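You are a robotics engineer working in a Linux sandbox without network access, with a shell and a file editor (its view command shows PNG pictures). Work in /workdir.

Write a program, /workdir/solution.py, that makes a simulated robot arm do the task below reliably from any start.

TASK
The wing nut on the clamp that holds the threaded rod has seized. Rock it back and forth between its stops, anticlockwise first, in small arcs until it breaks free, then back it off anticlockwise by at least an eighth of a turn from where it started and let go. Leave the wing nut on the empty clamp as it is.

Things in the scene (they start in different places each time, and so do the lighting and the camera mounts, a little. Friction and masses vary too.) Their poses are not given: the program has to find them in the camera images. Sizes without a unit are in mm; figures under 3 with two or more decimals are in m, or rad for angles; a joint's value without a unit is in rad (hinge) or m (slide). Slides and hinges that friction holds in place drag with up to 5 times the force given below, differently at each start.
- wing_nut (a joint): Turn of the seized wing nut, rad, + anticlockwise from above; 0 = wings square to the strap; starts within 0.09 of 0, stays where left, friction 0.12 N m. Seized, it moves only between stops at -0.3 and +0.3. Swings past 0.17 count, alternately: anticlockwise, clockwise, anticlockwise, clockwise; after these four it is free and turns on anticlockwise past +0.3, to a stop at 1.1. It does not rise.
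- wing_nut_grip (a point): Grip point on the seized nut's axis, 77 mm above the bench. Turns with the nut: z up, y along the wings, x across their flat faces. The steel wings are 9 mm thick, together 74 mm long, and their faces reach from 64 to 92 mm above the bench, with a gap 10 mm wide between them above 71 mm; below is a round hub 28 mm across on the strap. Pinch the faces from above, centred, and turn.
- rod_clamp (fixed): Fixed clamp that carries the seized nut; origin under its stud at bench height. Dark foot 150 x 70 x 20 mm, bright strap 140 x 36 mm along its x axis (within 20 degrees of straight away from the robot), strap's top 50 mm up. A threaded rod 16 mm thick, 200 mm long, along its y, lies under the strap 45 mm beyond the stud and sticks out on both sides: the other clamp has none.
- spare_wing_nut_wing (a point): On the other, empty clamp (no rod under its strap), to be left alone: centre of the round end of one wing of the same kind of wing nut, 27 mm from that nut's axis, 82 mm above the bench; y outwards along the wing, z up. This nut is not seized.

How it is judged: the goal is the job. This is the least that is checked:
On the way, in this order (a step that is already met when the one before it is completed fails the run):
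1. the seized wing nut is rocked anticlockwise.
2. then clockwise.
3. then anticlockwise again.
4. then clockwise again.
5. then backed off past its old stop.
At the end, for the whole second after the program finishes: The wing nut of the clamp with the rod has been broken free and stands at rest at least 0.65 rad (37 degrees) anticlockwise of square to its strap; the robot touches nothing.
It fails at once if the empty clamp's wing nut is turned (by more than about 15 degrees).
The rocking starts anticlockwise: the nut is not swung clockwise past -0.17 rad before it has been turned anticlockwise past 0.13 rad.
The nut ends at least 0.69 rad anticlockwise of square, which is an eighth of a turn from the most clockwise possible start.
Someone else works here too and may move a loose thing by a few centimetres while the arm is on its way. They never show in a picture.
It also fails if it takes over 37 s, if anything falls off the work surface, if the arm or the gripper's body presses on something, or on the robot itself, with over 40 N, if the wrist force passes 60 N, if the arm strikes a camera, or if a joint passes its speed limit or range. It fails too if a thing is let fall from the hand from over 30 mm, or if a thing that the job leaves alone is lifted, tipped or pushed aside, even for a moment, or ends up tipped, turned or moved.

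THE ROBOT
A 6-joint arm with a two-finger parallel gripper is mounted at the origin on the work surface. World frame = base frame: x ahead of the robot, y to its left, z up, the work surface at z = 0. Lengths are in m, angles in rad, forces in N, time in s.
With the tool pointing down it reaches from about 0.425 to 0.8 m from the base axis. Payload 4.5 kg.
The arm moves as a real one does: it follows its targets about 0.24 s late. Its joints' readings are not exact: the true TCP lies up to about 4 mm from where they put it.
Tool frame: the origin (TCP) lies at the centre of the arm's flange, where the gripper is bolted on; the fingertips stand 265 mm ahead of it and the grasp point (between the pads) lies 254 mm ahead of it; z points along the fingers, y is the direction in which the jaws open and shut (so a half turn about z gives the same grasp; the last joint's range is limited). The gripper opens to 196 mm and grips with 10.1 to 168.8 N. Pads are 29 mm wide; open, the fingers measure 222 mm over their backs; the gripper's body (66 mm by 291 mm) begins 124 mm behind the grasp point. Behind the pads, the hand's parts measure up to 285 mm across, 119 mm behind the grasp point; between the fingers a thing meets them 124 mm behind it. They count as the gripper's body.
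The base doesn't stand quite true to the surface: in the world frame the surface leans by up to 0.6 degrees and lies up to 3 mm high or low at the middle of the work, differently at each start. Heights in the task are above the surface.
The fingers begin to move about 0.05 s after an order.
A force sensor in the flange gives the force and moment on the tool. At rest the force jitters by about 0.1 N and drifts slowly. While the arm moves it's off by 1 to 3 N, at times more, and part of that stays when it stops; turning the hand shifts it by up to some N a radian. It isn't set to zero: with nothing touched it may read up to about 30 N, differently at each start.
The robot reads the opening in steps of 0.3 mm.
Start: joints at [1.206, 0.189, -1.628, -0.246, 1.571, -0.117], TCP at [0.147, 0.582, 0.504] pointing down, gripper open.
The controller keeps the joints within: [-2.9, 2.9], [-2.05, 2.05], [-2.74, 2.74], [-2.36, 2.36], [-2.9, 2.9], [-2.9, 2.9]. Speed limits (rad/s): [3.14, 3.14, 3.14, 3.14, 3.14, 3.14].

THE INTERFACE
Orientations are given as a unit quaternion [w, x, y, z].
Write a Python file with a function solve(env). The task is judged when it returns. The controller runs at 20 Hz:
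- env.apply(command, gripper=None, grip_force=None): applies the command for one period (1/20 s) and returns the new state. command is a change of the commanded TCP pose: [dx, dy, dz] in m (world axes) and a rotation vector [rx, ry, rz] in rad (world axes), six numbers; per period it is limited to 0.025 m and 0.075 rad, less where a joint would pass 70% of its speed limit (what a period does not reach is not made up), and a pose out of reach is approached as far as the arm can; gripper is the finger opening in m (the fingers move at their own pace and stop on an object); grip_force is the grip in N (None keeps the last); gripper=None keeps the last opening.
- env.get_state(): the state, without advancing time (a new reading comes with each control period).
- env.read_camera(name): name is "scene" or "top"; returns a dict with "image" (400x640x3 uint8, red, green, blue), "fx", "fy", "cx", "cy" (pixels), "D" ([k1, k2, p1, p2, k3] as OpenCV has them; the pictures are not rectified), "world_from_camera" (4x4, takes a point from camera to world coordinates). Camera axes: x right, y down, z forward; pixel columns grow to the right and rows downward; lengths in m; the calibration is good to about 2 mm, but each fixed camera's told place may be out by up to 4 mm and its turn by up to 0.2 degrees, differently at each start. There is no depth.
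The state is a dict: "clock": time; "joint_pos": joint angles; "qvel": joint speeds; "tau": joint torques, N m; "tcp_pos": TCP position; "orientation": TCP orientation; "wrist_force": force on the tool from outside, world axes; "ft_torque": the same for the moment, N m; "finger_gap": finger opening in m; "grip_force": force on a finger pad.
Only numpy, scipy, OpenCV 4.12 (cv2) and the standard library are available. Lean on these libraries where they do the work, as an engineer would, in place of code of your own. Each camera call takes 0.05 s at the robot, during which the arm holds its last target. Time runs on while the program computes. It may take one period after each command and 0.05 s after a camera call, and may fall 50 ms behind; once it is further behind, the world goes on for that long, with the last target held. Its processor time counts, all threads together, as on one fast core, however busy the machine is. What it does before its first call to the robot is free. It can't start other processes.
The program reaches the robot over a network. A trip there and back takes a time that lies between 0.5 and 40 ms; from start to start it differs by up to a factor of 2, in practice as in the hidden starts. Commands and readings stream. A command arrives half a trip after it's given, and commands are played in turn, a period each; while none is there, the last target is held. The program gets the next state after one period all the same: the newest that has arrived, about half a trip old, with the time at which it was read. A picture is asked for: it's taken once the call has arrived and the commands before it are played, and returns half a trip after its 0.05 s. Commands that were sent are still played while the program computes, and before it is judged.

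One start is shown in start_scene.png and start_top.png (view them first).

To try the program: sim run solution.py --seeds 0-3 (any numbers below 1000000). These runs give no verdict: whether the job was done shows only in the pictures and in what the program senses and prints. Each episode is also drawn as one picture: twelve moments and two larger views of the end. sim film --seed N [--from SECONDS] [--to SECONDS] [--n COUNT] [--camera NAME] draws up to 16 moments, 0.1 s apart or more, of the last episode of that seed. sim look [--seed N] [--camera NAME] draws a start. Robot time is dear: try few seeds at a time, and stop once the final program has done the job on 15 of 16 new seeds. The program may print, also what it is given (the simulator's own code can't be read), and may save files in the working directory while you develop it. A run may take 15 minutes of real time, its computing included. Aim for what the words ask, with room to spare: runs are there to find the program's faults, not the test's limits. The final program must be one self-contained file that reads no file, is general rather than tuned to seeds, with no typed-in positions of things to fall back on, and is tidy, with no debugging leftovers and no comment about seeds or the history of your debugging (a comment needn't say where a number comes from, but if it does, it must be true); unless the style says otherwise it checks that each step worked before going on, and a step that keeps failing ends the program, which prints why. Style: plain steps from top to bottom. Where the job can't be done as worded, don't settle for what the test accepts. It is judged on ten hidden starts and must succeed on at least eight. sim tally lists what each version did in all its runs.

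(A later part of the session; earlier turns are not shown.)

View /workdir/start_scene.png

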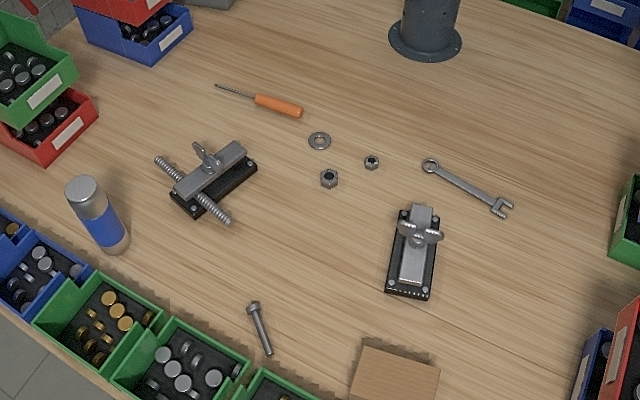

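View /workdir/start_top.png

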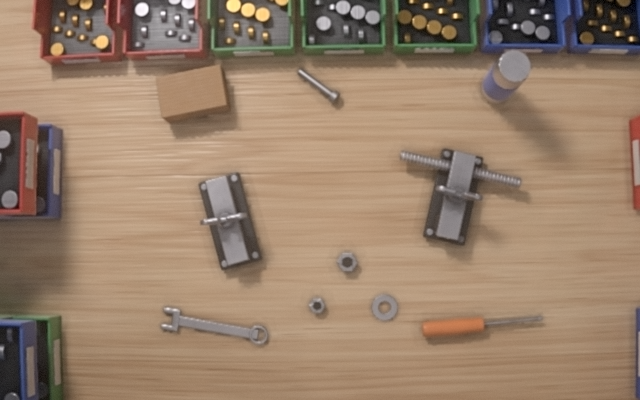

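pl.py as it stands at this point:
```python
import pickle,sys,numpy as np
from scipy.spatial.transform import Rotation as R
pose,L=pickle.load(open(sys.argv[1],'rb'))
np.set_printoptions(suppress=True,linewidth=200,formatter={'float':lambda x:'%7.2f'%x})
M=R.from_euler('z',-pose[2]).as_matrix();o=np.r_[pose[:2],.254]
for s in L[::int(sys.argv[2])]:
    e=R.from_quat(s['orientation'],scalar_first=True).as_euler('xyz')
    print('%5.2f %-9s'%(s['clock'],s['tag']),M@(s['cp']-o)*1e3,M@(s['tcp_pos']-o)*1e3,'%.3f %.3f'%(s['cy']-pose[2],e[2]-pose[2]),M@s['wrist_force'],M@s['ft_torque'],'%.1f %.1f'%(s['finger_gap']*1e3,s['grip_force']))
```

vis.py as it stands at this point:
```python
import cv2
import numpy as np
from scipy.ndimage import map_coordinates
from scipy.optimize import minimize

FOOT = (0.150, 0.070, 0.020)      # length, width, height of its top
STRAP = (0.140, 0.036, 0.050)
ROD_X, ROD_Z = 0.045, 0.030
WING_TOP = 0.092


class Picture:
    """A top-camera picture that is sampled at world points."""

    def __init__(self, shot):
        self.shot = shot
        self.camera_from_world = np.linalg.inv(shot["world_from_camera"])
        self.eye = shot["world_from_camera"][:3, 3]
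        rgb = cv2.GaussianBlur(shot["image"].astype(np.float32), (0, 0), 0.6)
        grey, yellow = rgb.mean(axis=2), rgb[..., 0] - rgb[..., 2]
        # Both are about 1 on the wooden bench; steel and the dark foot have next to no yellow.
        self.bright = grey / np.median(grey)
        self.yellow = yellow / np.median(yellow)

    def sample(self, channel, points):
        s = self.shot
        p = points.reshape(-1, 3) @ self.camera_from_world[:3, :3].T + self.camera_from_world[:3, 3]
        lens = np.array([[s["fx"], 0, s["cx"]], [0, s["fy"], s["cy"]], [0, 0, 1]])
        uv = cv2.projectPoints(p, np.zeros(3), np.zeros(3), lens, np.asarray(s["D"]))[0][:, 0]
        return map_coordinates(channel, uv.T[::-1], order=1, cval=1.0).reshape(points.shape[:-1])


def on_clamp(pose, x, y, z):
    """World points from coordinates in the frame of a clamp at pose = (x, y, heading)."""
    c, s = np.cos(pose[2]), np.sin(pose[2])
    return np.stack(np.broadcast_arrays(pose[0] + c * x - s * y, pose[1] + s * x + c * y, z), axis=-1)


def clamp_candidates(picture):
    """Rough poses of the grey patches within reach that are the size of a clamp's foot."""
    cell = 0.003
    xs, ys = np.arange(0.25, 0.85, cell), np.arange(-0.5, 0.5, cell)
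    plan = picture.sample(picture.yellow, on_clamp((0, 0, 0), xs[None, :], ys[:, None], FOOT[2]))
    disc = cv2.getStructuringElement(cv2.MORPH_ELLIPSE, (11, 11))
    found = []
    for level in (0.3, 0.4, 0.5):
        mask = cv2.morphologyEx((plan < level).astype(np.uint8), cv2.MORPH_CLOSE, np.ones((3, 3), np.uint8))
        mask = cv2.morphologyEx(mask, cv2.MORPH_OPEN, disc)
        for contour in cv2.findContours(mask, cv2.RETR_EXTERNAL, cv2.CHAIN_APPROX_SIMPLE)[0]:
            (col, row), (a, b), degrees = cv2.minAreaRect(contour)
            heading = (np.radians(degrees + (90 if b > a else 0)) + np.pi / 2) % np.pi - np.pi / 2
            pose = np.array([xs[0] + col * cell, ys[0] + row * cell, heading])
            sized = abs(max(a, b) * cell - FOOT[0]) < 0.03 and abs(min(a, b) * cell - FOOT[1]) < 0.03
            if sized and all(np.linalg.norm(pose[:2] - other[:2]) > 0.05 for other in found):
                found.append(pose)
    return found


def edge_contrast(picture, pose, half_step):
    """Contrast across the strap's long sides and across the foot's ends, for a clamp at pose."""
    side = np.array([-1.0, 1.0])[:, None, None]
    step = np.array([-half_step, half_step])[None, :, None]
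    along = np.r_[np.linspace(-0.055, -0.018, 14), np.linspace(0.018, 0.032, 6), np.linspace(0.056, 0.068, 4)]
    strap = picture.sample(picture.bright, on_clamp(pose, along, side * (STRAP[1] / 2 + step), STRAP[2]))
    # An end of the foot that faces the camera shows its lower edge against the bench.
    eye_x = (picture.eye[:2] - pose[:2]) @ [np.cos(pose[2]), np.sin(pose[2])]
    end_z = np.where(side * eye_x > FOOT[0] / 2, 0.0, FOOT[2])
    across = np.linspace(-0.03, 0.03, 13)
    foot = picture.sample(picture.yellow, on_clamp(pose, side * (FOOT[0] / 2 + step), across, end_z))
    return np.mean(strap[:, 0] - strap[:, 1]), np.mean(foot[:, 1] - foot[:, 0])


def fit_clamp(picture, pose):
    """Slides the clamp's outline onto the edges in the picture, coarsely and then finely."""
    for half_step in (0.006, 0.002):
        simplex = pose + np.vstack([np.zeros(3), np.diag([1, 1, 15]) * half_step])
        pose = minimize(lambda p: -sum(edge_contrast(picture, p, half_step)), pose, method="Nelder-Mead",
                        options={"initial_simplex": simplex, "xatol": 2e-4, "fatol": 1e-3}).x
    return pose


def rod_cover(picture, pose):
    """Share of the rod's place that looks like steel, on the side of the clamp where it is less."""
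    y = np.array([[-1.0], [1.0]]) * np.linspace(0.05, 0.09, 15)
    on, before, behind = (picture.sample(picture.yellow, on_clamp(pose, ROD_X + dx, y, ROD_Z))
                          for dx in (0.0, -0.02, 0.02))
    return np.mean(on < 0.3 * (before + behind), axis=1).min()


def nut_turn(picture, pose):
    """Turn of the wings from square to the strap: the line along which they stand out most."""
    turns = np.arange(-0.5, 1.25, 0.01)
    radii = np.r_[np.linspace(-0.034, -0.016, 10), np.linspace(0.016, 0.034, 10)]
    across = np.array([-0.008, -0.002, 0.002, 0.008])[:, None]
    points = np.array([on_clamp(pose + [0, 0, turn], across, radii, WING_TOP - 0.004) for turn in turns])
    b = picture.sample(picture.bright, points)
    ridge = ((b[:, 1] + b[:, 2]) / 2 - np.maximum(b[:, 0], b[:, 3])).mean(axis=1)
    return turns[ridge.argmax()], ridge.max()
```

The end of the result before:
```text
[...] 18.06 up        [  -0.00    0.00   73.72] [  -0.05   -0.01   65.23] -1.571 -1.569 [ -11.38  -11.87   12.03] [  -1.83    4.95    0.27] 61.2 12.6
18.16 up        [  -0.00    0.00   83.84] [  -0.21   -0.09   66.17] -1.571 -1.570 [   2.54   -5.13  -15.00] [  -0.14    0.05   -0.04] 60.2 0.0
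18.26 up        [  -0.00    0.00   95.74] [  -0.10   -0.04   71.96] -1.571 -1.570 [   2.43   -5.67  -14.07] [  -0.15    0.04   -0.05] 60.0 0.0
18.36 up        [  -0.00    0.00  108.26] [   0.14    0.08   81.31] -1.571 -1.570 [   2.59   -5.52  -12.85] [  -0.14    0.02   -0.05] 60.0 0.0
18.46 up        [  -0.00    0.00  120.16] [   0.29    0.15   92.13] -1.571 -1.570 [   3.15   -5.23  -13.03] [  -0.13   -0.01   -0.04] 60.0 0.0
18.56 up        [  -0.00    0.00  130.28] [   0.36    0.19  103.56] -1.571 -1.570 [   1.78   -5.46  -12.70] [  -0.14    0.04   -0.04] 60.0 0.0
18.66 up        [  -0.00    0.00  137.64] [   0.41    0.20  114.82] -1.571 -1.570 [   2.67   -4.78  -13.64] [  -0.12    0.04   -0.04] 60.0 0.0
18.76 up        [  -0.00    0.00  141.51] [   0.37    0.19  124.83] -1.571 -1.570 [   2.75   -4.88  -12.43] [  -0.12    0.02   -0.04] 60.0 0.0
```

```bash
cd /workdir; cat > solution.py <<'E'
"""Frees the seized wing nut on the clamp that holds the threaded rod, and backs it off.

The top camera finds the clamp, two light pinches find the nut's axis by touch, and the hand
then turns about that axis while giving way to any force on the wrist.
"""
import cv2
import numpy as np
from scipy.ndimage import map_coordinates
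from scipy.optimize import minimize
from scipy.spatial.transform import Rotation

# The clamp and its nut (m).
FOOT_LENGTH, FOOT_WIDTH, FOOT_TOP = 0.150, 0.070, 0.020
STRAP_WIDTH, STRAP_TOP = 0.036, 0.050
ROD_X, ROD_Z = 0.045, 0.030
WING_SPAN, WING_THICKNESS, WING_TOP = 0.074, 0.009, 0.092

# The robot.
PERIOD = 0.05
GRASP_AHEAD = 0.254               # from the flange to the grasp point
PAD_WIDTH = 0.029
LIGHT_GRIP, FIRM_GRIP = 10.1, 60.0

# The plan. Turns of the nut are in rad, anticlockwise from square to the strap.
TRAVEL_Z = 0.25                   # height of the grasp point over the clutter
GRIP_Z = 0.083                    # keeps the fingertips above the hub in spite of height errors
SWING, SWING_COUNTS = 0.26, 0.20  # aimed for (the stops are at 0.3), and the least that is accepted
BACKED_OFF = 0.99                 # between an eighth of a turn from any start and the stop at 1.1
EIGHTH_TURN = np.pi / 4
GIVE = 0.00015                    # m/s by which the hand yields per N
STOP_MOMENT = 1.3                 # N m; friction alone is at most 0.6
FORCE_LIMIT = 40.0
LATEST_RETRY = 24.0               # s; another round of rocking still fits in the time allowed


class StepFailed(Exception):
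    pass


# ---------------------------------------------------------------- seeing

class Picture:
    """A picture from the top camera, sampled at world points."""

    def __init__(self, env):
        shot = env.read_camera("top")
        self.lens = np.array([[shot["fx"], 0, shot["cx"]], [0, shot["fy"], shot["cy"]], [0, 0, 1]])
        self.distortion = np.asarray(shot["D"], float)
        self.eye = shot["world_from_camera"][:3, 3]
        camera_from_world = np.linalg.inv(shot["world_from_camera"])
        self.rvec, self.tvec = cv2.Rodrigues(camera_from_world[:3, :3])[0], camera_from_world[:3, 3]
        rgb = cv2.GaussianBlur(shot["image"].astype(np.float32), (0, 0), 0.6)
        grey, yellow = rgb.mean(axis=2), rgb[..., 0] - rgb[..., 2]
        # Both are about 1 on the wooden bench; steel and the dark foot have next to no yellow.
        self.bright = grey / np.median(grey)
        self.yellow = yellow / np.median(yellow)

    def sample(self, channel, points):
        pixels = cv2.projectPoints(points.reshape(-1, 3), self.rvec, self.tvec, self.lens, self.distortion)[0]
        return map_coordinates(channel, pixels[:, 0].T[::-1], order=1, cval=1.0).reshape(points.shape[:-1])


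def on_clamp(pose, x, y, z):
    """World points from coordinates in the frame of a clamp at pose = (x, y, heading)."""
    c, s = np.cos(pose[2]), np.sin(pose[2])
    return np.stack(np.broadcast_arrays(pose[0] + c * x - s * y, pose[1] + s * x + c * y, z), axis=-1)


def clamp_candidates(picture):
    """Rough poses of the grey patches within reach that are the size of a clamp's foot."""
    cell = 0.003
    xs, ys = np.arange(0.25, 0.85, cell), np.arange(-0.5, 0.5, cell)
    plan = picture.sample(picture.yellow, on_clamp((0, 0, 0), xs[None, :], ys[:, None], FOOT_TOP))
    disc = cv2.getStructuringElement(cv2.MORPH_ELLIPSE, (11, 11))
    found = []
    for level in (0.3, 0.4, 0.5, 0.6, 0.2):
        mask = cv2.morphologyEx((plan < level).astype(np.uint8), cv2.MORPH_CLOSE, np.ones((3, 3), np.uint8))
        mask = cv2.morphologyEx(mask, cv2.MORPH_OPEN, disc)
        for contour in cv2.findContours(mask, cv2.RETR_EXTERNAL, cv2.CHAIN_APPROX_SIMPLE)[0]:
            (col, row), (a, b), degrees = cv2.minAreaRect(contour)
            heading = (np.radians(degrees + (90 if b > a else 0)) + np.pi / 2) % np.pi - np.pi / 2
            pose = np.array([xs[0] + col * cell, ys[0] + row * cell, heading])
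            sized = abs(max(a, b) * cell - FOOT_LENGTH) < 0.03 and abs(min(a, b) * cell - FOOT_WIDTH) < 0.03
            if sized and all(np.linalg.norm(pose[:2] - other[:2]) > 0.05 for other in found):
                found.append(pose)
    return found


def edge_contrast(picture, pose, half_step):
    """Contrast across the strap's long sides and across the foot's ends, for a clamp at pose."""
    side = np.array([-1.0, 1.0])[:, None, None]
    step = np.array([-half_step, half_step])[None, :, None]
    # Stretches of the strap that are clear of the wings, the rod and the near screws.
    along = np.r_[np.linspace(-0.055, -0.018, 14), np.linspace(0.018, 0.032, 6), np.linspace(0.056, 0.068, 4)]
    strap = picture.sample(picture.bright, on_clamp(pose, along, side * (STRAP_WIDTH / 2 + step), STRAP_TOP))
    # An end of the foot that faces the camera shows its lower edge against the bench.
    eye_x = (picture.eye[:2] - pose[:2]) @ [np.cos(pose[2]), np.sin(pose[2])]
    end_z = np.where(side * eye_x > FOOT_LENGTH / 2, 0.0, FOOT_TOP)
    across = np.linspace(-0.03, 0.03, 13)
    foot = picture.sample(picture.yellow, on_clamp(pose, side * (FOOT_LENGTH / 2 + step), across, end_z))
    return np.mean(strap[:, 0] - strap[:, 1]), np.mean(foot[:, 1] - foot[:, 0])


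def fit_clamp(picture, pose):
    """Slides the clamp's outline onto the edges in the picture, coarsely and then finely."""
    for half_step in (0.006, 0.002):
        simplex = pose + np.vstack([np.zeros(3), np.diag([1, 1, 15]) * half_step])
        pose = minimize(lambda p: -sum(edge_contrast(picture, p, half_step)), pose, method="Nelder-Mead",
                        options={"initial_simplex": simplex, "xatol": 2e-4, "fatol": 1e-3}).x
    return pose


def rod_cover(picture, pose):
    """Share of the rod's place that looks like steel, on the side of the clamp where it is less."""
    y = np.array([[-1.0], [1.0]]) * np.linspace(0.05, 0.09, 15)
    on, before, behind = (picture.sample(picture.yellow, on_clamp(pose, ROD_X + dx, y, ROD_Z))
                          for dx in (0.0, -0.02, 0.02))
    return np.mean(on < 0.6 * (before + behind) / 2, axis=1).min()


def seen_turn(picture, pose):
    """Turn of the nut: the line through its axis that stands out most as a bright ridge."""
    turns = np.arange(-0.4, 1.2, 0.01)
    radii = np.r_[np.linspace(-0.034, -0.016, 10), np.linspace(0.016, 0.034, 10)]
    across = np.array([-0.008, -0.002, 0.002, 0.008])[:, None]
    points = np.array([on_clamp(pose + [0, 0, turn], across, radii, WING_TOP - 0.004) for turn in turns])
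    b = picture.sample(picture.bright, points)
    ridge = (b[:, 1] + b[:, 2]) / 2 - np.maximum(b[:, 0], b[:, 3])
    return turns[ridge.mean(axis=1).argmax()]


def find_rod_clamp(env):
    """Pose of the clamp that holds the rod, and the turn of its nut."""
    for _ in range(3):
        picture = Picture(env)
        poses = [fit_clamp(picture, pose) for pose in clamp_candidates(picture)]
        with_rod = [pose for pose in poses
                    if min(edge_contrast(picture, pose, 0.003)) > 0.15 and rod_cover(picture, pose) > 0.6]
        if len(with_rod) == 1:
            return with_rod[0], np.clip(seen_turn(picture, with_rod[0]), -0.09, 0.09)
    raise StepFailed(f"saw {len(with_rod)} clamps with a rod instead of one")


# ---------------------------------------------------------------- moving and feeling

def ease(seconds):
    """Progress from 0 to 1, one value a period, starting and ending at rest."""
    steps = max(int(np.ceil(seconds / PERIOD)), 4)
    return (1 - np.cos(np.pi * np.arange(1, steps + 1) / steps)) / 2


class Hand:
    """The gripper, pointing down. Its target is a grasp point and a yaw (heading of the tool's x)."""

    def __init__(self, env):
        self.env = env
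        self.state = env.get_state()
        self.flange, self.rotation = np.array(self.state["tcp_pos"]), self.measured_rotation()
        self.point, self.yaw = self.flange - [0, 0, GRASP_AHEAD], self.measured_yaw()
        self.tares = []

    def measured_rotation(self):
        return Rotation.from_quat(self.state["orientation"], scalar_first=True)

    def measured_yaw(self):
        x_axis = self.measured_rotation().apply([1, 0, 0])
        return np.arctan2(x_axis[1], x_axis[0])

    def measured_point(self):
        return self.state["tcp_pos"] + self.measured_rotation().apply([0, 0, GRASP_AHEAD])

    def gap(self):
        return self.state["finger_gap"]

    def step(self, gap=None, grip=None):
        """Commands the present target for one period."""
        flange, rotation = self.point + [0, 0, GRASP_AHEAD], Rotation.from_euler("xz", [np.pi, self.yaw])
        command = np.r_[flange - self.flange, (rotation * self.rotation.inv()).as_rotvec()]
        self.state = self.env.apply(command, gap, grip)
        self.flange, self.rotation = flange, rotation

    def move(self, point, yaw, speed=0.27, guarded=False):
        """Moves on an arc about the base, at the given mean speed, and checks that it arrived."""
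        start, end = (np.array([np.hypot(*p[:2]), np.arctan2(p[1], p[0]), p[2], w])
                      for p, w in ((self.point, self.yaw), (point, yaw)))
        change = end - start
        length = np.linalg.norm(change[:3] * [1, max(start[0], end[0]), 1])
        for share in ease(max(length / speed, abs(change[3]) / 0.9)):
            radius, bearing, z, self.yaw = start + share * change
            self.point = np.array([radius * np.cos(bearing), radius * np.sin(bearing), z])
            self.step()
            if guarded and np.linalg.norm(self.force()) > 15:
                raise StepFailed("the hand met something on its way to the nut")
        for _ in range(30):
            self.step()
            if np.linalg.norm(self.measured_point() - point) < 0.0015 and abs(self.measured_yaw() - yaw) < 0.006:
                return
        if np.linalg.norm(self.measured_point() - point) > 0.004:
            raise StepFailed(f"the hand did not get to {np.round(point, 3)}")

    def fingers(self, gap, grip):
        """Opens or shuts the fingers and waits until they have come to rest."""
        gaps = []
        while len(gaps) < 40 and (len(gaps) < 5 or np.ptp(gaps[-3:]) > 0.0004):
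            self.step(gap, grip)
            gaps.append(self.gap())

    def mean_reading(self):
        """Wrist force and moment about the vertical, averaged over a few periods."""
        readings = []
        for _ in range(3):
            self.step()
            readings.append(np.r_[self.state["wrist_force"], self.state["ft_torque"][2]])
        return np.mean(readings, axis=0)

    def tare(self):
        """Notes the sensor's reading with nothing touched, in place of older ones at a like yaw."""
        self.tares = [tare for tare in self.tares if abs(tare[0] - self.yaw) > 0.5]
        self.tares.append((self.yaw, self.mean_reading()))

    def offset(self):
        """The sensor's offset at the present yaw: part of the horizontal force turns with the hand."""
        (yaw_a, a), (yaw_b, b) = self.tares[0], self.tares[-1]
        if len(self.tares) == 1:
            return b
        turning = complex(*(a - b)[:2]) / (np.exp(1j * yaw_a) - np.exp(1j * yaw_b))
        shift = turning * (np.exp(1j * self.measured_yaw()) - np.exp(1j * yaw_b))
        return b + [shift.real, shift.imag, 0, 0]

    def force(self):
        return self.state["wrist_force"] - self.offset()[:3]

    def moment(self):
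        return self.state["ft_torque"][2] - self.offset()[3]

    def yielding_step(self, gap=None, grip=None):
        """One period in which the hand gives way to the force on it."""
        force = self.force()
        if np.linalg.norm(force) > FORCE_LIMIT:
            raise StepFailed(f"the force on the wrist rose to {np.linalg.norm(force):.0f} N")
        self.point = self.point + GIVE * PERIOD * (force - np.clip(force, -2.0, 2.0))
        self.step(gap, grip)


def feel_centre(hand, width, opening):
    """Pinches a part of the given width lightly, lets go, and returns the target that centres it.

    Off centre, one finger touches first and stalls: the gap left over is twice the error,
    and the force on the wrist tells on which side.
    """
    hand.tare()
    hand.fingers(0.0, LIGHT_GRIP)
    jaw_axis = hand.rotation.apply([0, 1, 0])
    push = (hand.mean_reading() - hand.offset())[:3] @ jaw_axis
    left_over, deflection = hand.gap() - width, (hand.measured_point() - hand.point) @ jaw_axis
    hand.fingers(opening, LIGHT_GRIP)
    if not -0.004 < left_over < 0.034:
        raise StepFailed(f"the fingers shut to {1000 * (width + left_over):.0f} mm on a part of {1000 * width:.0f}")
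    one_sided = np.clip(push / (1.5 * LIGHT_GRIP), -1, 1)
    return hand.point + jaw_axis * (deflection + one_sided * max(left_over, 0) / 2)


def grip_wings(hand):
    """Centres the fingers on the wings' faces and grips them firmly."""
    for _ in range(3):
        hand.move(feel_centre(hand, WING_THICKNESS, 0.04), hand.yaw)
        hand.fingers(0.0, LIGHT_GRIP)
        if hand.gap() < WING_THICKNESS + 0.004:
            for grip in np.r_[np.linspace(LIGHT_GRIP, FIRM_GRIP, 8), [FIRM_GRIP] * 6]:
                hand.yielding_step(0.0, grip)
            if abs(hand.gap() - WING_THICKNESS) < 0.002:
                return
        # The fingertips may have shut on the hub: try a little higher.
        hand.fingers(0.05, LIGHT_GRIP)
        hand.move(hand.point + [0, 0, 0.004], hand.yaw)
    raise StepFailed("could not get the pads flat on the wings")


def turn_nut(hand, square_yaw, target):
    """Turns the gripped nut to target, or until it meets a stop, and returns the turn it reached."""
    start, end = hand.yaw, square_yaw + target
    direction = np.sign(end - start)
    for share in np.r_[ease(0.3 + abs(end - start) / 0.6), np.ones(14)]:
        hand.yaw = start + share * (end - start)
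        hand.yielding_step()
        if -direction * hand.moment() > STOP_MOMENT:
            hand.yaw = hand.measured_yaw()
            break
        if share == 1 and abs(hand.measured_yaw() - end) < 0.01:
            break
    if hand.gap() < WING_THICKNESS / 2:
        raise StepFailed("the wings slipped out of the fingers")
    # Wings that lag behind the hand prise the pads apart.
    lag = max(hand.gap() - WING_THICKNESS, 0) / PAD_WIDTH
    return hand.measured_yaw() - square_yaw - direction * lag


def free_and_back_off(hand, square_yaw, start_turn):
    """Rocks the nut four times and backs it off; rocks it again if the old stop is still there."""
    while True:
        for direction in (1, -1, 1, -1):
            reached = turn_nut(hand, square_yaw, direction * SWING)
            if direction * reached < SWING_COUNTS:
                reached = turn_nut(hand, square_yaw, direction * (SWING + 0.04))
            if direction * reached < SWING_COUNTS:
                raise StepFailed(f"a swing to {direction * SWING:+.2f} rad got only to {reached:+.2f}")
            print(f"rocked to {reached:+.2f} rad")
        reached = turn_nut(hand, square_yaw, BACKED_OFF)
        if reached - start_turn > EIGHTH_TURN:
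            print(f"backed off to {reached:+.2f} rad")
            return
        if hand.state["clock"] > LATEST_RETRY:
            raise StepFailed(f"the nut would not turn past {reached:+.2f} rad")


def let_go_and_rise(hand):
    hand.fingers(hand.gap() + 0.03, LIGHT_GRIP)
    hand.move(np.r_[hand.point[:2], TRAVEL_Z], hand.yaw, speed=0.17)


# ---------------------------------------------------------------- the job

def do_job(env, hand):
    # 1. Find the clamp with the rod.
    clamp, start_turn = find_rod_clamp(env)
    print(f"rod clamp at {np.round(clamp[:2], 3)}, heading {clamp[2]:+.2f} rad, nut at {start_turn:+.2f} rad")
    ends_yaw = clamp[2] + start_turn      # jaws along the wings
    square_yaw = clamp[2] - np.pi / 2     # jaws along the strap, the way round that the last joint allows

    # 2. Come down over the nut with a finger beyond each wing.
    wide = WING_SPAN + 0.04
    hand.step(wide, LIGHT_GRIP)
    hand.move(np.r_[clamp[:2], TRAVEL_Z], ends_yaw)
    hand.tare()
    hand.move(np.r_[clamp[:2], GRIP_Z], ends_yaw, speed=0.12, guarded=True)

    # 3. Centre along the wings by touch, then swing the open fingers round to their faces.
    hand.move(feel_centre(hand, WING_SPAN, wide), square_yaw + start_turn)

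    # 4. Centre across the wings and grip.
    grip_wings(hand)

    # 5. Rock the nut free and back it off.
    free_and_back_off(hand, square_yaw, start_turn)

    # 6. Let go, swing the arm out of the camera's way and look at the result.
    let_go_and_rise(hand)
    hand.move(Rotation.from_euler("z", 0.8).apply(hand.point), hand.yaw + 0.8)
    end_turn = seen_turn(Picture(env), clamp)
    if end_turn - start_turn < EIGHTH_TURN:
        raise StepFailed(f"after letting go the camera sees the nut at only {end_turn:+.2f} rad")
    print(f"done: the camera sees the nut at {end_turn:+.2f} rad, {np.degrees(end_turn - start_turn):.0f} degrees "
          "anticlockwise of its start")


def solve(env):
    hand = Hand(env)
    try:
        do_job(env, hand)
    except StepFailed as failure:
        print(f"stopped: {failure}")
        if hand.point[2] < TRAVEL_Z - 0.01:
            let_go_and_rise(hand)
E
cat > wrap.txt <<'E'

_solve=solve
def solve(env):
    import pickle,time
    L=[];pics=[]
    class W:
        def get_state(s): return env.get_state()
        def read_camera(s,n):
            p=env.read_camera(n); pics.append(p); return p
        def apply(s,c,g=None,f=None):
            st=env.apply(c,g,f); L.append(dict(st,cmd=np.array(c),g=g,f=f)); return st
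    global Hand
    H=Hand; hs=[]
    class Hand(H):
        def step(s,*a,**k):
            H.step(s,*a,**k); L[-1].update(cp=s.point.copy(),cy=s.yaw,mp=s.measured_point(),my=s.measured_yaw(),F=s.force() if s.tares else np.zeros(3),M=s.moment() if s.tares else 0)
    try: _solve(W())
    finally:
        Hand=H
        n='/workdir/logs/l%d.pkl'%(time.time()*1e6%1e12); print(n)
        pickle.dump((L,pics),open(n,'wb'))
E
cat > pl.py <<'E'
import pickle,sys,numpy as np,solution as S
from scipy.spatial.transform import Rotation as R
L,pics=pickle.load(open(sys.argv[1],'rb'))
class E:
    def read_camera(s,n): return pics[0]
pose,_=S.find_rod_clamp(E())
np.set_printoptions(suppress=True,linewidth=200,formatter={'float':lambda x:'%6.1f'%x})
M=R.from_euler('z',-pose[2]).as_matrix();o=np.r_[pose[:2],0]
for s in L[::int(sys.argv[2])]:
    if s['cp'][2]<.1: print('%5.2f'%(s['clock']),M@(s['cp']-o)*1e3,M@(s['mp']-o)*1e3,'%.3f %.3f'%(s['cy']-pose[2]+np.pi/2,s['my']-pose[2]+np.pi/2),M@s['F'],'%.2f %.1f %.1f'%(s['M'],s['finger_gap']*1e3,s['grip_force']))
E
mkdir -p logs; cat solution.py wrap.txt > dev.py; sim run dev.py --seeds 0-0; python3 pl.py $(ls -t logs/*|head -1) 2
```

```text
seed 0: ran (24.62 s, 0.05 s of it while the program computed)
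  peaks (forces smoothed over 0.04 s; joint_speed as a share of its limit): {'wrist_N': 27.28, 'joint_speed': 0.43}
  printed:
    rod clamp at [0.568 0.155], heading -0.30 rad, nut at +0.07 rad
    rocked to +0.25 rad
    rocked to -0.25 rad
    rocked to +0.25 rad
    rocked to -0.25 rad
    backed off to +0.98 rad
    done: the camera sees the nut at +0.98 rad, 52 degrees anticlockwise of its start
    /workdir/logs/l220222945292.pkl
seed 0 drawn, picture: /workdir/pics/film_14_0.png
1 run
 4.26 [  -0.0    0.0   91.3] [   0.8    0.3  122.8] 1.641 1.641 [   0.9   -1.2    0.0] -0.00 113.9 0.0
 4.36 [  -0.0    0.0   85.1] [   0.6    0.2  109.2] 1.641 1.641 [  -0.4   -0.9   -1.2] 0.01 113.9 0.0
 4.46 [  -0.0    0.0   83.0] [   0.4    0.1   98.4] 1.641 1.641 [   0.5   -0.4   -0.3] -0.00 113.9 0.0
 4.56 [  -0.0    0.0   83.0] [   0.2    0.0   91.2] 1.641 1.641 [  -0.1    0.0   -0.7] 0.01 113.9 0.0
 4.66 [  -0.0    0.0   83.0] [   0.3    0.1   87.3] 1.641 1.641 [  -0.5   -0.9   -0.2] -0.00 113.9 0.0
 4.76 [  -0.0    0.0   83.0] [   0.4    0.1   85.4] 1.641 1.641 [  -0.2   -0.7   -0.1] -0.00 113.9 0.0
 4.86 [  -0.0    0.0   83.0] [   0.4    0.1   84.5] 1.641 1.641 [  -0.4   -0.8    0.1] -0.00 113.9 0.0
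 4.96 [  -0.0    0.0   83.0] [   0.4    0.1   84.1] 1.641 1.641 [   0.0    0.0    0.0] 0.00 113.9 0.0
 5.06 [  -0.0    0.0   83.0] [   0.4    0.1   83.8] 1.641 1.641 [   0.0    0.0    0.0] 0.00 113.9 0.0
 5.16 [  -0.0    0.0   83.0] [   0.4    0.1   83.7] 1.641 1.641 [  -0.2   -0.3    0.1] 0.00 110.4 0.0
 5.26 [  -0.0    0.0   83.0] [   0.3    0.1   83.6] 1.641 1.641 [  -0.0   -0.3    0.4] -0.01 91.7 0.0
 5.36 [  -0.0    0.0   83.0] [   0.3    0.2   83.6] 1.641 1.641 [  -1.2    4.0    0.2] -0.05 73.6 17.3
 5.46 [  -0.0    0.0   83.0] [   0.3    0.2   83.6] 1.641 1.641 [  -0.1    1.6    0.1] -0.01 73.6 9.9
 5.56 [  -0.0    0.0   83.0] [   0.3    0.2   83.6] 1.641 1.641 [   0.0    1.9    0.2] -0.02 73.6 10.1
 5.66 [  -0.0    0.0   83.0] [   0.3    0.2   83.6] 1.641 1.641 [   0.1    2.0    0.1] -0.01 73.6 10.1
 5.76 [  -0.0    0.0   83.0] [   0.4    0.1   83.6] 1.641 1.641 [   0.2   -0.3    0.4] -0.00 85.7 0.0
 5.86 [  -0.0    0.0   83.0] [   0.3    0.1   83.6] 1.641 1.641 [   0.1   -0.1    0.5] -0.01 106.3 0.0
 5.96 [  -0.0    0.0   83.0] [   0.3    0.1   83.5] 1.641 1.641 [  -0.0   -0.1    0.2] -0.01 113.1 0.0
 6.06 [  -0.0    0.0   83.0] [   0.3    0.1   83.5] 1.641 1.641 [   0.2   -0.2    0.5] -0.01 113.9 0.0
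 6.16 [  -0.0    0.0   83.0] [   0.4    0.1   83.6] 1.638 1.641 [   0.2   -0.2    0.4] -0.00 113.9 0.0
 6.26 [  -0.0    0.0   83.0] [   0.3    0.1   83.6] 1.612 1.640 [   0.1   -0.3    0.3] -0.00 113.9 0.0
 6.36 [  -0.0    0.0   83.0] [   0.4    0.1   83.6] 1.563 1.631 [   0.4   -0.0    0.4] -0.00 113.9 0.0
 6.46 [  -0.0    0.0   83.0] [   0.3    0.1   83.6] 1.491 1.607 [   0.1   -0.2    0.5] 0.01 113.9 0.0
 6.56 [  -0.0    0.0   83.0] [   0.4    0.1   83.6] 1.398 1.564 [  -0.3   -1.2    0.2] 0.00 113.9 0.0
 6.66 [  -0.0    0.0   83.0] [   0.3    0.1   83.6] 1.288 1.501 [   0.8   -0.1    0.5] 0.01 113.9 0.0
 6.76 [  -0.0    0.1   83.0] [   0.4    0.0   83.5] 1.164 1.419 [  -0.5   -1.6    0.5] 0.02 113.9 0.0
 6.86 [  -0.0    0.1   83.0] [   0.4   -0.0   83.6] 1.030 1.318 [   0.2   -1.8    0.8] 0.01 113.9 0.0
 6.96 [  -0.0    0.1   83.0] [   0.4   -0.0   83.6] 0.891 1.203 [  -0.5   -3.5    0.6] 0.01 113.9 0.0
 7.06 [  -0.0    0.1   83.0] [   0.4   -0.0   83.6] 0.750 1.077 [  -0.8   -3.6    0.9] 0.01 113.9 0.0
 7.16 [  -0.0    0.1   83.0] [   0.3   -0.1   83.5] 0.613 0.944 [  -0.4   -3.9    1.6] 0.01 113.9 0.0
 7.26 [  -0.0    0.1   83.0] [   0.3   -0.2   83.4] 0.483 0.808 [  -1.4   -4.9    0.0] 0.02 113.9 0.0
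 7.36 [  -0.0    0.1   83.0] [   0.2   -0.2   83.4] 0.366 0.673 [  -1.9   -5.8    0.7] 0.02 113.9 0.0
 7.46 [  -0.0    0.2   83.0] [   0.1   -0.2   83.3] 0.264 0.545 [  -2.6   -6.1    0.3] 0.02 113.9 0.0
 7.56 [  -0.0    0.2   83.0] [   0.0   -0.3   83.2] 0.181 0.426 [  -3.2   -6.2    0.6] 0.02 113.9 0.0
 7.66 [  -0.0    0.2   83.0] [  -0.0   -0.3   83.2] 0.120 0.321 [  -3.7   -7.1    0.3] 0.02 113.9 0.0
 7.76 [  -0.0    0.2   83.0] [  -0.1   -0.3   83.1] 0.083 0.233 [  -4.3   -6.8    0.6] 0.02 113.9 0.0
 7.86 [  -0.0    0.2   83.0] [  -0.1   -0.4   83.1] 0.070 0.165 [  -4.2   -7.4    1.1] 0.03 113.9 0.0
 7.96 [  -0.0    0.2   83.0] [  -0.1   -0.4   83.1] 0.070 0.120 [  -5.5   -7.8    0.3] 0.01 113.9 0.0
 8.06 [  -0.0    0.2   83.0] [  -0.2   -0.4   83.1] 0.070 0.094 [  -5.0   -7.2    0.4] 0.02 113.9 0.0
 8.16 [  -0.0    0.2   83.0] [  -0.3   -0.4   83.0] 0.070 0.081 [  -5.3   -7.4    0.4] 0.03 113.9 0.0
 8.26 [  -0.0    0.2   83.0] [  -0.2   -0.4   83.1] 0.070 0.075 [  -5.3   -7.6    0.8] 0.03 113.9 0.0
 8.36 [  -0.0    0.2   83.0] [  -0.1   -0.3   83.2] 0.070 0.072 [  -5.6   -8.1    0.9] 0.03 113.9 0.0
 8.46 [  -0.0    0.2   83.0] [  -0.0   -0.3   83.2] 0.070 0.071 [   0.1    0.2   -0.0] 0.01 113.9 0.0
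 8.56 [  -0.0    0.2   83.0] [   0.0   -0.3   83.3] 0.070 0.070 [   0.1    0.4    0.0] 0.01 101.8 0.0
 8.66 [  -0.0    0.2   83.0] [   0.0   -0.3   83.3] 0.070 0.070 [  -0.1    0.1   -0.4] 0.01 80.9 0.0
 8.76 [  -0.0    0.2   83.0] [   0.0   -0.3   83.3] 0.070 0.070 [   0.2    0.2   -0.2] 0.00 59.0 0.0
 8.86 [  -0.0    0.2   83.0] [  -0.0   -0.2   83.3] 0.070 0.070 [   0.0    0.1   -0.3] -0.00 36.8 0.0
 8.96 [  -0.0    0.2   83.0] [  -0.6   -0.0   83.1] 0.070 0.070 [ -23.7   -8.1   18.3] 0.26 16.9 11.3
 9.06 [  -0.0    0.2   83.0] [  -1.2    0.0   82.9] 0.070 0.071 [ -19.6   -9.5   16.4] 0.25 15.6 10.1
 9.16 [  -0.0    0.2   83.0] [  -1.2    0.0   82.9] 0.070 0.071 [ -19.4   -9.6   16.2] 0.25 15.6 10.1
 9.26 [  -0.0    0.2   83.0] [  -1.2    0.0   82.9] 0.070 0.071 [ -19.6   -9.7   16.3] 0.25 15.6 10.1
 9.36 [  -0.0    0.2   83.0] [  -0.9    0.0   83.1] 0.070 0.071 [   0.1    0.5   -0.4] 0.00 19.2 0.0
 9.46 [  -0.0    0.2   83.0] [  -0.6    0.1   83.3] 0.070 0.071 [   0.2   -0.3   -1.0] 0.00 35.5 0.0
 9.56 [  -0.0    0.2   83.0] [  -0.6    0.2   83.3] 0.070 0.071 [   0.2   -0.1   -0.9] 0.00 39.6 0.0
 9.66 [  -0.0    0.2   83.0] [  -0.6    0.1   83.3] 0.070 0.070 [   0.2   -0.5   -1.0] 0.00 39.8 0.0
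 9.76 [  -2.2    0.0   83.0] [  -0.6    0.1   83.3] 0.070 0.071 [   0.2   -0.5   -0.9] -0.01 40.1 0.0
 9.86 [  -4.5   -0.1   83.0] [  -0.6    0.2   83.4] 0.070 0.070 [   0.5   -0.2   -0.7] 0.01 40.1 0.0
 9.96 [  -4.5   -0.1   83.0] [  -1.9   -0.1   83.4] 0.070 0.070 [   0.3   -0.8   -0.4] -0.01 40.1 0.0
10.06 [  -4.5   -0.1   83.0] [  -3.2   -0.2   83.4] 0.070 0.070 [   0.2    0.3   -0.6] 0.01 40.1 0.0
10.16 [  -4.5   -0.1   83.0] [  -3.8   -0.3   83.4] 0.070 0.070 [   0.4    0.6   -0.5] -0.00 36.3 0.0
10.26 [  -4.5   -0.1   83.0] [  -4.2   -0.3   83.5] 0.070 0.070 [   0.3    0.1   -0.7] -0.01 17.6 0.0
10.36 [  -4.5   -0.1   83.0] [  -4.7   -0.3   83.4] 0.070 0.070 [  -2.6   -1.8    2.5] 0.23 9.1 10.1
10.46 [  -4.5   -0.1   83.0] [  -4.7   -0.3   83.4] 0.070 0.070 [  -2.0   -1.3    1.7] 0.24 9.1 10.1
10.56 [  -4.5   -0.1   83.0] [  -4.7   -0.3   83.4] 0.070 0.070 [  -3.2   -1.2    2.5] 0.47 9.1 24.4
10.66 [  -4.5   -0.1   83.0] [  -4.7   -0.3   83.4] 0.070 0.070 [  -2.8   -1.5    2.4] 0.42 8.8 38.6
10.76 [  -4.5   -0.1   83.0] [  -4.7   -0.3   83.4] 0.070 0.070 [  -3.4   -1.7    2.4] 0.43 8.8 52.9
10.86 [  -4.6   -0.2   83.0] [  -4.7   -0.3   83.4] 0.070 0.070 [  -3.4   -1.5    2.4] 0.42 8.8 60.0
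10.96 [  -4.6   -0.2   83.0] [  -4.7   -0.3   83.4] 0.070 0.070 [  -3.4   -1.2    1.8] 0.43 8.8 60.0
11.06 [  -4.6   -0.2   83.0] [  -4.7   -0.3   83.4] 0.070 0.070 [  -3.1   -1.3    1.5] 0.43 8.8 60.0
11.16 [  -4.6   -0.2   83.0] [  -4.7   -0.3   83.4] 0.073 0.070 [  -3.2   -0.8    1.0] 0.43 8.8 60.0
11.26 [  -4.6   -0.2   83.0] [  -4.7   -0.3   83.4] 0.094 0.070 [  -2.6   -0.8    0.2] 0.42 8.8 60.0
11.36 [  -4.6   -0.2   83.0] [  -4.7   -0.3   83.4] 0.131 0.076 [  -2.8   -0.0   -0.8] -0.52 8.8 60.0
11.46 [  -4.6   -0.2   83.0] [  -4.7   -0.3   83.4] 0.176 0.095 [  -1.3    0.2   -1.9] -0.52 8.8 60.0
11.56 [  -4.6   -0.2   83.0] [  -4.7   -0.3   83.4] 0.219 0.126 [  -1.7    0.8   -2.1] -0.52 8.8 60.0
11.66 [  -4.6   -0.2   83.0] [  -4.7   -0.3   83.4] 0.249 0.162 [  -1.2    0.7   -2.2] -0.52 8.8 60.0
11.76 [  -4.6   -0.2   83.0] [  -4.7   -0.3   83.4] 0.260 0.198 [  -0.9    0.4   -2.6] -0.51 8.8 60.0
11.86 [  -4.6   -0.2   83.0] [  -4.7   -0.3   83.4] 0.260 0.226 [  -0.4    1.3   -4.0] -0.50 8.8 60.0
11.96 [  -4.6   -0.2   83.0] [  -4.7   -0.3   83.5] 0.260 0.243 [   0.4    1.8   -4.2] -0.51 8.8 60.0
12.06 [  -4.6   -0.2   82.9] [  -4.7   -0.3   83.5] 0.260 0.252 [  -0.1    1.5   -4.6] -0.51 8.8 60.0
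12.16 [  -4.6   -0.2   82.9] [  -4.7   -0.3   83.4] 0.251 0.256 [  -0.5    1.6   -4.3] -0.51 8.8 60.0
12.26 [  -4.6   -0.2   82.9] [  -4.7   -0.3   83.4] 0.225 0.257 [  -0.6    1.6   -4.2] -0.50 8.8 60.0
12.36 [  -4.6   -0.2   82.8] [  -4.7   -0.3   83.4] 0.184 0.249 [  -1.1    1.7   -3.8] 0.52 8.8 60.0
12.46 [  -4.6   -0.2   82.8] [  -4.7   -0.3   83.4] 0.130 0.226 [  -2.0    1.3   -3.4] 0.52 8.8 60.0
12.56 [  -4.6   -0.2   82.8] [  -4.7   -0.3   83.5] 0.067 0.190 [  -2.3    1.7   -2.6] 0.53 8.8 60.0
12.66 [  -4.6   -0.2   82.8] [  -4.7   -0.3   83.4] 0.000 0.143 [  -2.5    1.0   -1.5] 0.53 8.8 60.0
12.76 [  -4.7   -0.2   82.8] [  -4.7   -0.3   83.4] -0.067 0.087 [  -4.0    1.3   -0.3] 0.54 8.8 60.0
12.86 [  -4.7   -0.2   82.8] [  -4.7   -0.3   83.4] -0.130 0.026 [  -4.8    0.2    0.3] 0.52 8.8 60.0
12.96 [  -4.7   -0.2   82.8] [  -4.7   -0.3   83.4] -0.184 -0.037 [  -4.7   -0.5    1.7] 0.53 8.8 60.0
13.06 [  -4.8   -0.2   82.8] [  -4.8   -0.3   83.4] -0.225 -0.098 [  -5.3   -0.1    2.5] 0.52 8.8 60.0
13.16 [  -4.8   -0.2   82.8] [  -4.8   -0.3   83.4] -0.251 -0.152 [  -4.7    0.5    1.0] 0.52 8.8 60.0
13.26 [  -4.8   -0.2   82.8] [  -4.8   -0.3   83.4] -0.260 -0.195 [  -4.5    0.4   -0.2] 0.47 8.8 60.0
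13.36 [  -4.9   -0.2   82.8] [  -4.8   -0.3   83.4] -0.260 -0.225 [  -4.5    1.1    0.3] 0.47 8.8 60.0
13.46 [  -4.9   -0.2   82.8] [  -4.8   -0.3   83.4] -0.260 -0.243 [  -4.5    1.6   -0.3] 0.50 8.8 60.0
13.56 [  -4.9   -0.2   82.8] [  -4.9   -0.3   83.4] -0.260 -0.252 [  -3.7    1.9   -0.7] 0.51 8.8 60.0
13.66 [  -4.9   -0.2   82.8] [  -4.9   -0.3   83.4] -0.251 -0.256 [  -2.4    1.9   -1.3] 0.51 8.8 60.0
13.76 [  -4.9   -0.2   82.8] [  -4.9   -0.3   83.4] -0.225 -0.256 [  -1.9    2.4   -1.7] 0.49 8.8 60.0
13.86 [  -4.9   -0.2   82.8] [  -4.9   -0.3   83.4] -0.184 -0.249 [  -1.8    2.8   -1.4] -0.51 8.8 60.0
13.96 [  -4.9   -0.2   82.8] [  -4.9   -0.3   83.4] -0.130 -0.226 [  -2.1    3.0   -1.4] -0.53 8.8 60.0
14.06 [  -4.9   -0.2   82.8] [  -4.9   -0.3   83.4] -0.067 -0.190 [  -0.6    4.0   -2.4] -0.52 8.8 60.0
14.16 [  -5.0   -0.1   82.8] [  -4.9   -0.3   83.4] 0.000 -0.143 [   0.5    3.5   -3.0] -0.51 8.8 60.0
14.26 [  -5.0   -0.1   82.8] [  -4.8   -0.3   83.5] 0.067 -0.087 [   0.9    3.0   -4.2] -0.52 8.8 60.0
14.36 [  -5.0   -0.1   82.7] [  -4.8   -0.3   83.4] 0.130 -0.026 [   1.9    2.8   -4.7] -0.52 8.8 60.0
14.46 [  -4.9   -0.1   82.7] [  -4.8   -0.3   83.5] 0.184 0.037 [   2.6    2.2   -5.7] -0.52 8.8 60.0
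14.56 [  -4.9   -0.1   82.6] [  -4.8   -0.4   83.5] 0.225 0.098 [   2.5    2.3   -6.4] -0.52 8.8 60.0
14.66 [  -4.9   -0.1   82.6] [  -4.8   -0.4   83.5] 0.251 0.152 [   2.9    3.1   -7.4] -0.52 8.8 60.0
14.76 [  -4.9   -0.1   82.5] [  -4.8   -0.3   83.5] 0.260 0.195 [   2.9    2.9   -7.3] -0.50 8.8 60.0
14.86 [  -4.9   -0.1   82.4] [  -4.7   -0.4   83.5] 0.260 0.225 [   3.2    2.9   -7.8] -0.50 8.8 60.0
14.96 [  -4.8   -0.1   82.3] [  -4.7   -0.3   83.5] 0.260 0.243 [   2.7    3.0   -7.4] -0.49 8.8 60.0
15.06 [  -4.8   -0.1   82.2] [  -4.7   -0.3   83.5] 0.260 0.252 [   1.4    2.4   -6.0] -0.51 8.8 60.0
15.16 [  -4.8   -0.1   82.2] [  -4.7   -0.3   83.4] 0.251 0.256 [  -2.4    0.4   -0.9] -0.52 8.8 60.0
15.26 [  -4.8   -0.1   82.2] [  -4.6   -0.3   83.4] 0.225 0.256 [  -5.7   -1.3    4.1] -0.49 8.8 60.0
15.36 [  -4.9   -0.1   82.2] [  -4.7   -0.3   83.4] 0.184 0.249 [  -6.0   -2.2    4.8] 0.51 8.8 60.0
15.46 [  -5.0   -0.1   82.3] [  -4.6   -0.3   83.4] 0.130 0.228 [  -6.4   -1.8    5.1] 0.51 8.8 60.0
15.56 [  -5.0   -0.1   82.3] [  -4.7   -0.3   83.4] 0.067 0.193 [  -6.0   -2.9    5.5] 0.51 8.8 60.0
15.66 [  -5.1   -0.1   82.4] [  -4.7   -0.3   83.4] 0.000 0.146 [  -5.4   -1.7    5.9] 0.53 8.8 60.0
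15.76 [  -5.1   -0.2   82.5] [  -4.7   -0.3   83.4] -0.067 0.090 [  -6.4   -1.8    7.5] 0.53 8.8 60.0
15.86 [  -5.2   -0.2   82.6] [  -4.7   -0.3   83.4] -0.130 0.028 [  -8.1   -2.5    9.0] 0.52 8.8 60.0
15.96 [  -5.3   -0.2   82.7] [  -4.7   -0.3   83.3] -0.184 -0.035 [  -8.0   -2.4   10.1] 0.53 8.8 60.0
16.06 [  -5.4   -0.2   82.8] [  -4.8   -0.3   83.3] -0.225 -0.096 [  -8.1   -3.2   11.2] 0.52 8.8 60.0
16.16 [  -5.5   -0.3   82.9] [  -4.8   -0.3   83.4] -0.251 -0.149 [  -6.4   -1.7    7.6] 0.51 8.8 60.0
16.26 [  -5.6   -0.3   83.0] [  -4.8   -0.3   83.4] -0.260 -0.193 [  -4.1   -0.1    5.1] 0.46 8.8 60.0
16.36 [  -5.6   -0.3   83.0] [  -4.9   -0.3   83.4] -0.260 -0.223 [  -1.3    1.0    1.4] 0.49 8.8 60.0
16.46 [  -5.6   -0.3   83.0] [  -5.0   -0.3   83.4] -0.260 -0.242 [   4.7    3.9   -4.5] 0.52 8.8 60.0
16.56 [  -5.5   -0.3   83.0] [  -5.0   -0.4   83.4] -0.260 -0.251 [   7.4    5.4   -7.6] 0.51 8.8 60.0
16.66 [  -5.4   -0.2   82.9] [  -5.0   -0.4   83.5] -0.255 -0.255 [   7.2    5.7   -7.5] 0.52 8.8 60.0
16.76 [  -5.3   -0.2   82.8] [  -5.0   -0.3   83.5] -0.239 -0.255 [   7.0    5.8   -7.6] 0.51 8.8 60.0
16.86 [  -5.2   -0.1   82.7] [  -5.0   -0.4   83.5] -0.212 -0.252 [   7.1    5.9   -7.3] -0.08 8.8 60.0
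16.96 [  -5.1   -0.1   82.6] [  -5.0   -0.4   83.5] -0.176 -0.240 [   7.2    5.0   -7.7] -0.48 8.8 60.0
17.06 [  -5.1   -0.0   82.6] [  -5.0   -0.3   83.5] -0.131 -0.217 [   7.8    5.9   -7.0] -0.48 8.8 60.0
17.16 [  -5.0    0.0   82.5] [  -5.0   -0.4   83.5] -0.077 -0.185 [   7.8    5.7   -7.6] -0.49 8.8 60.0
17.26 [  -4.9    0.1   82.4] [  -4.9   -0.4   83.5] -0.015 -0.144 [   8.9    5.2   -8.6] -0.49 8.8 60.0
17.36 [  -4.7    0.1   82.3] [  -4.9   -0.4   83.4] 0.052 -0.095 [   7.2    3.8   -6.7] -0.49 8.8 60.0
17.46 [  -4.7    0.1   82.2] [  -4.9   -0.3   83.4] 0.126 -0.037 [   4.5    1.8   -3.8] -0.51 8.8 60.0
17.56 [  -4.6    0.1   82.2] [  -4.8   -0.3   83.4] 0.203 0.027 [   2.1    1.4   -2.2] -0.52 8.8 60.0
17.66 [  -4.6    0.1   82.2] [  -4.8   -0.3   83.4] 0.283 0.097 [   0.5    0.7    0.7] -0.52 8.8 60.0
17.76 [  -4.6    0.1   82.2] [  -4.8   -0.3   83.4] 0.365 0.171 [  -0.0    0.9    1.6] -0.50 8.8 60.0
17.86 [  -4.6    0.1   82.2] [  -4.7   -0.3   83.4] 0.447 0.249 [   0.2    1.0    1.4] -0.52 8.8 60.0
17.96 [  -4.6    0.1   82.2] [  -4.7   -0.3   83.4] 0.527 0.329 [  -0.2    0.5    2.9] -0.52 8.8 60.0
18.06 [  -4.6    0.1   82.2] [  -4.7   -0.3   83.4] 0.604 0.409 [  -0.3    0.6    2.3] -0.51 8.8 60.0
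18.16 [  -4.6    0.1   82.2] [  -4.6   -0.3   83.4] 0.677 0.489 [  -0.4    0.3    1.3] -0.52 8.8 60.0
18.26 [  -4.6    0.1   82.2] [  -4.6   -0.3   83.4] 0.745 0.566 [  -0.6   -0.4    1.8] -0.53 8.8 60.0
18.36 [  -4.6    0.1   82.2] [  -4.6   -0.3   83.4] 0.807 0.640 [  -0.5   -0.4    2.3] -0.53 8.8 60.0
18.46 [  -4.6    0.1   82.2] [  -4.5   -0.2   83.4] 0.861 0.709 [  -0.2   -0.0    2.1] -0.53 8.8 60.0
18.56 [  -4.6    0.1   82.2] [  -4.5   -0.2   83.4] 0.906 0.772 [  -1.4   -0.0    2.1] -0.52 8.8 60.0
18.66 [  -4.6    0.1   82.2] [  -4.5   -0.2   83.4] 0.942 0.828 [  -1.0    0.7    0.7] -0.52 8.8 60.0
18.76 [  -4.6    0.1   82.2] [  -4.5   -0.2   83.4] 0.969 0.876 [  -1.3    0.5    1.4] -0.52 8.8 60.0
18.86 [  -4.6    0.1   82.2] [  -4.5   -0.2   83.4] 0.985 0.916 [  -0.9    0.7    1.3] -0.53 8.8 60.0
18.96 [  -4.6    0.1   82.2] [  -4.5   -0.2   83.4] 0.990 0.946 [  -1.2   -0.2    2.8] -0.53 8.8 60.0
19.06 [  -4.6    0.1   82.3] [  -4.4   -0.2   83.4] 0.990 0.967 [  -4.1   -1.5    7.0] -0.54 8.8 60.0
19.16 [  -4.7    0.1   82.3] [  -4.4   -0.2   83.4] 0.990 0.978 [  -4.4   -0.9    7.0] -0.52 8.8 60.0
19.26 [  -4.7    0.1   82.4] [  -4.4   -0.2   83.3] 0.990 0.984 [  -1.8   -0.0    3.6] -0.25 9.1 10.0
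19.36 [  -4.7    0.1   82.4] [  -4.5   -0.3   83.0] 0.990 0.988 [  -0.2   -0.1   -1.6] -0.03 21.2 0.0
19.46 [  -4.7    0.1   82.4] [  -4.5   -0.3   82.8] 0.990 0.989 [   0.2    0.2   -1.1] -0.02 36.0 0.0
19.56 [  -4.7    0.1   82.4] [  -4.6   -0.3   82.7] 0.990 0.989 [   0.5    0.4   -0.9] -0.01 38.6 0.0
19.66 [  -4.7    0.1   82.4] [  -4.5   -0.3   82.8] 0.990 0.990 [   0.1    0.7   -0.8] -0.01 38.8 0.0
19.76 [  -4.7    0.1   86.5] [  -4.4   -0.2   82.8] 0.990 0.990 [   0.3    0.4   -1.1] -0.02 38.8 0.0
19.86 [  -4.7    0.1   98.4] [  -4.6   -0.3   83.2] 0.990 0.990 [   0.3    0.2   -2.1] -0.02 38.8 0.0
```

View /workdir/pics/film_14_0.png

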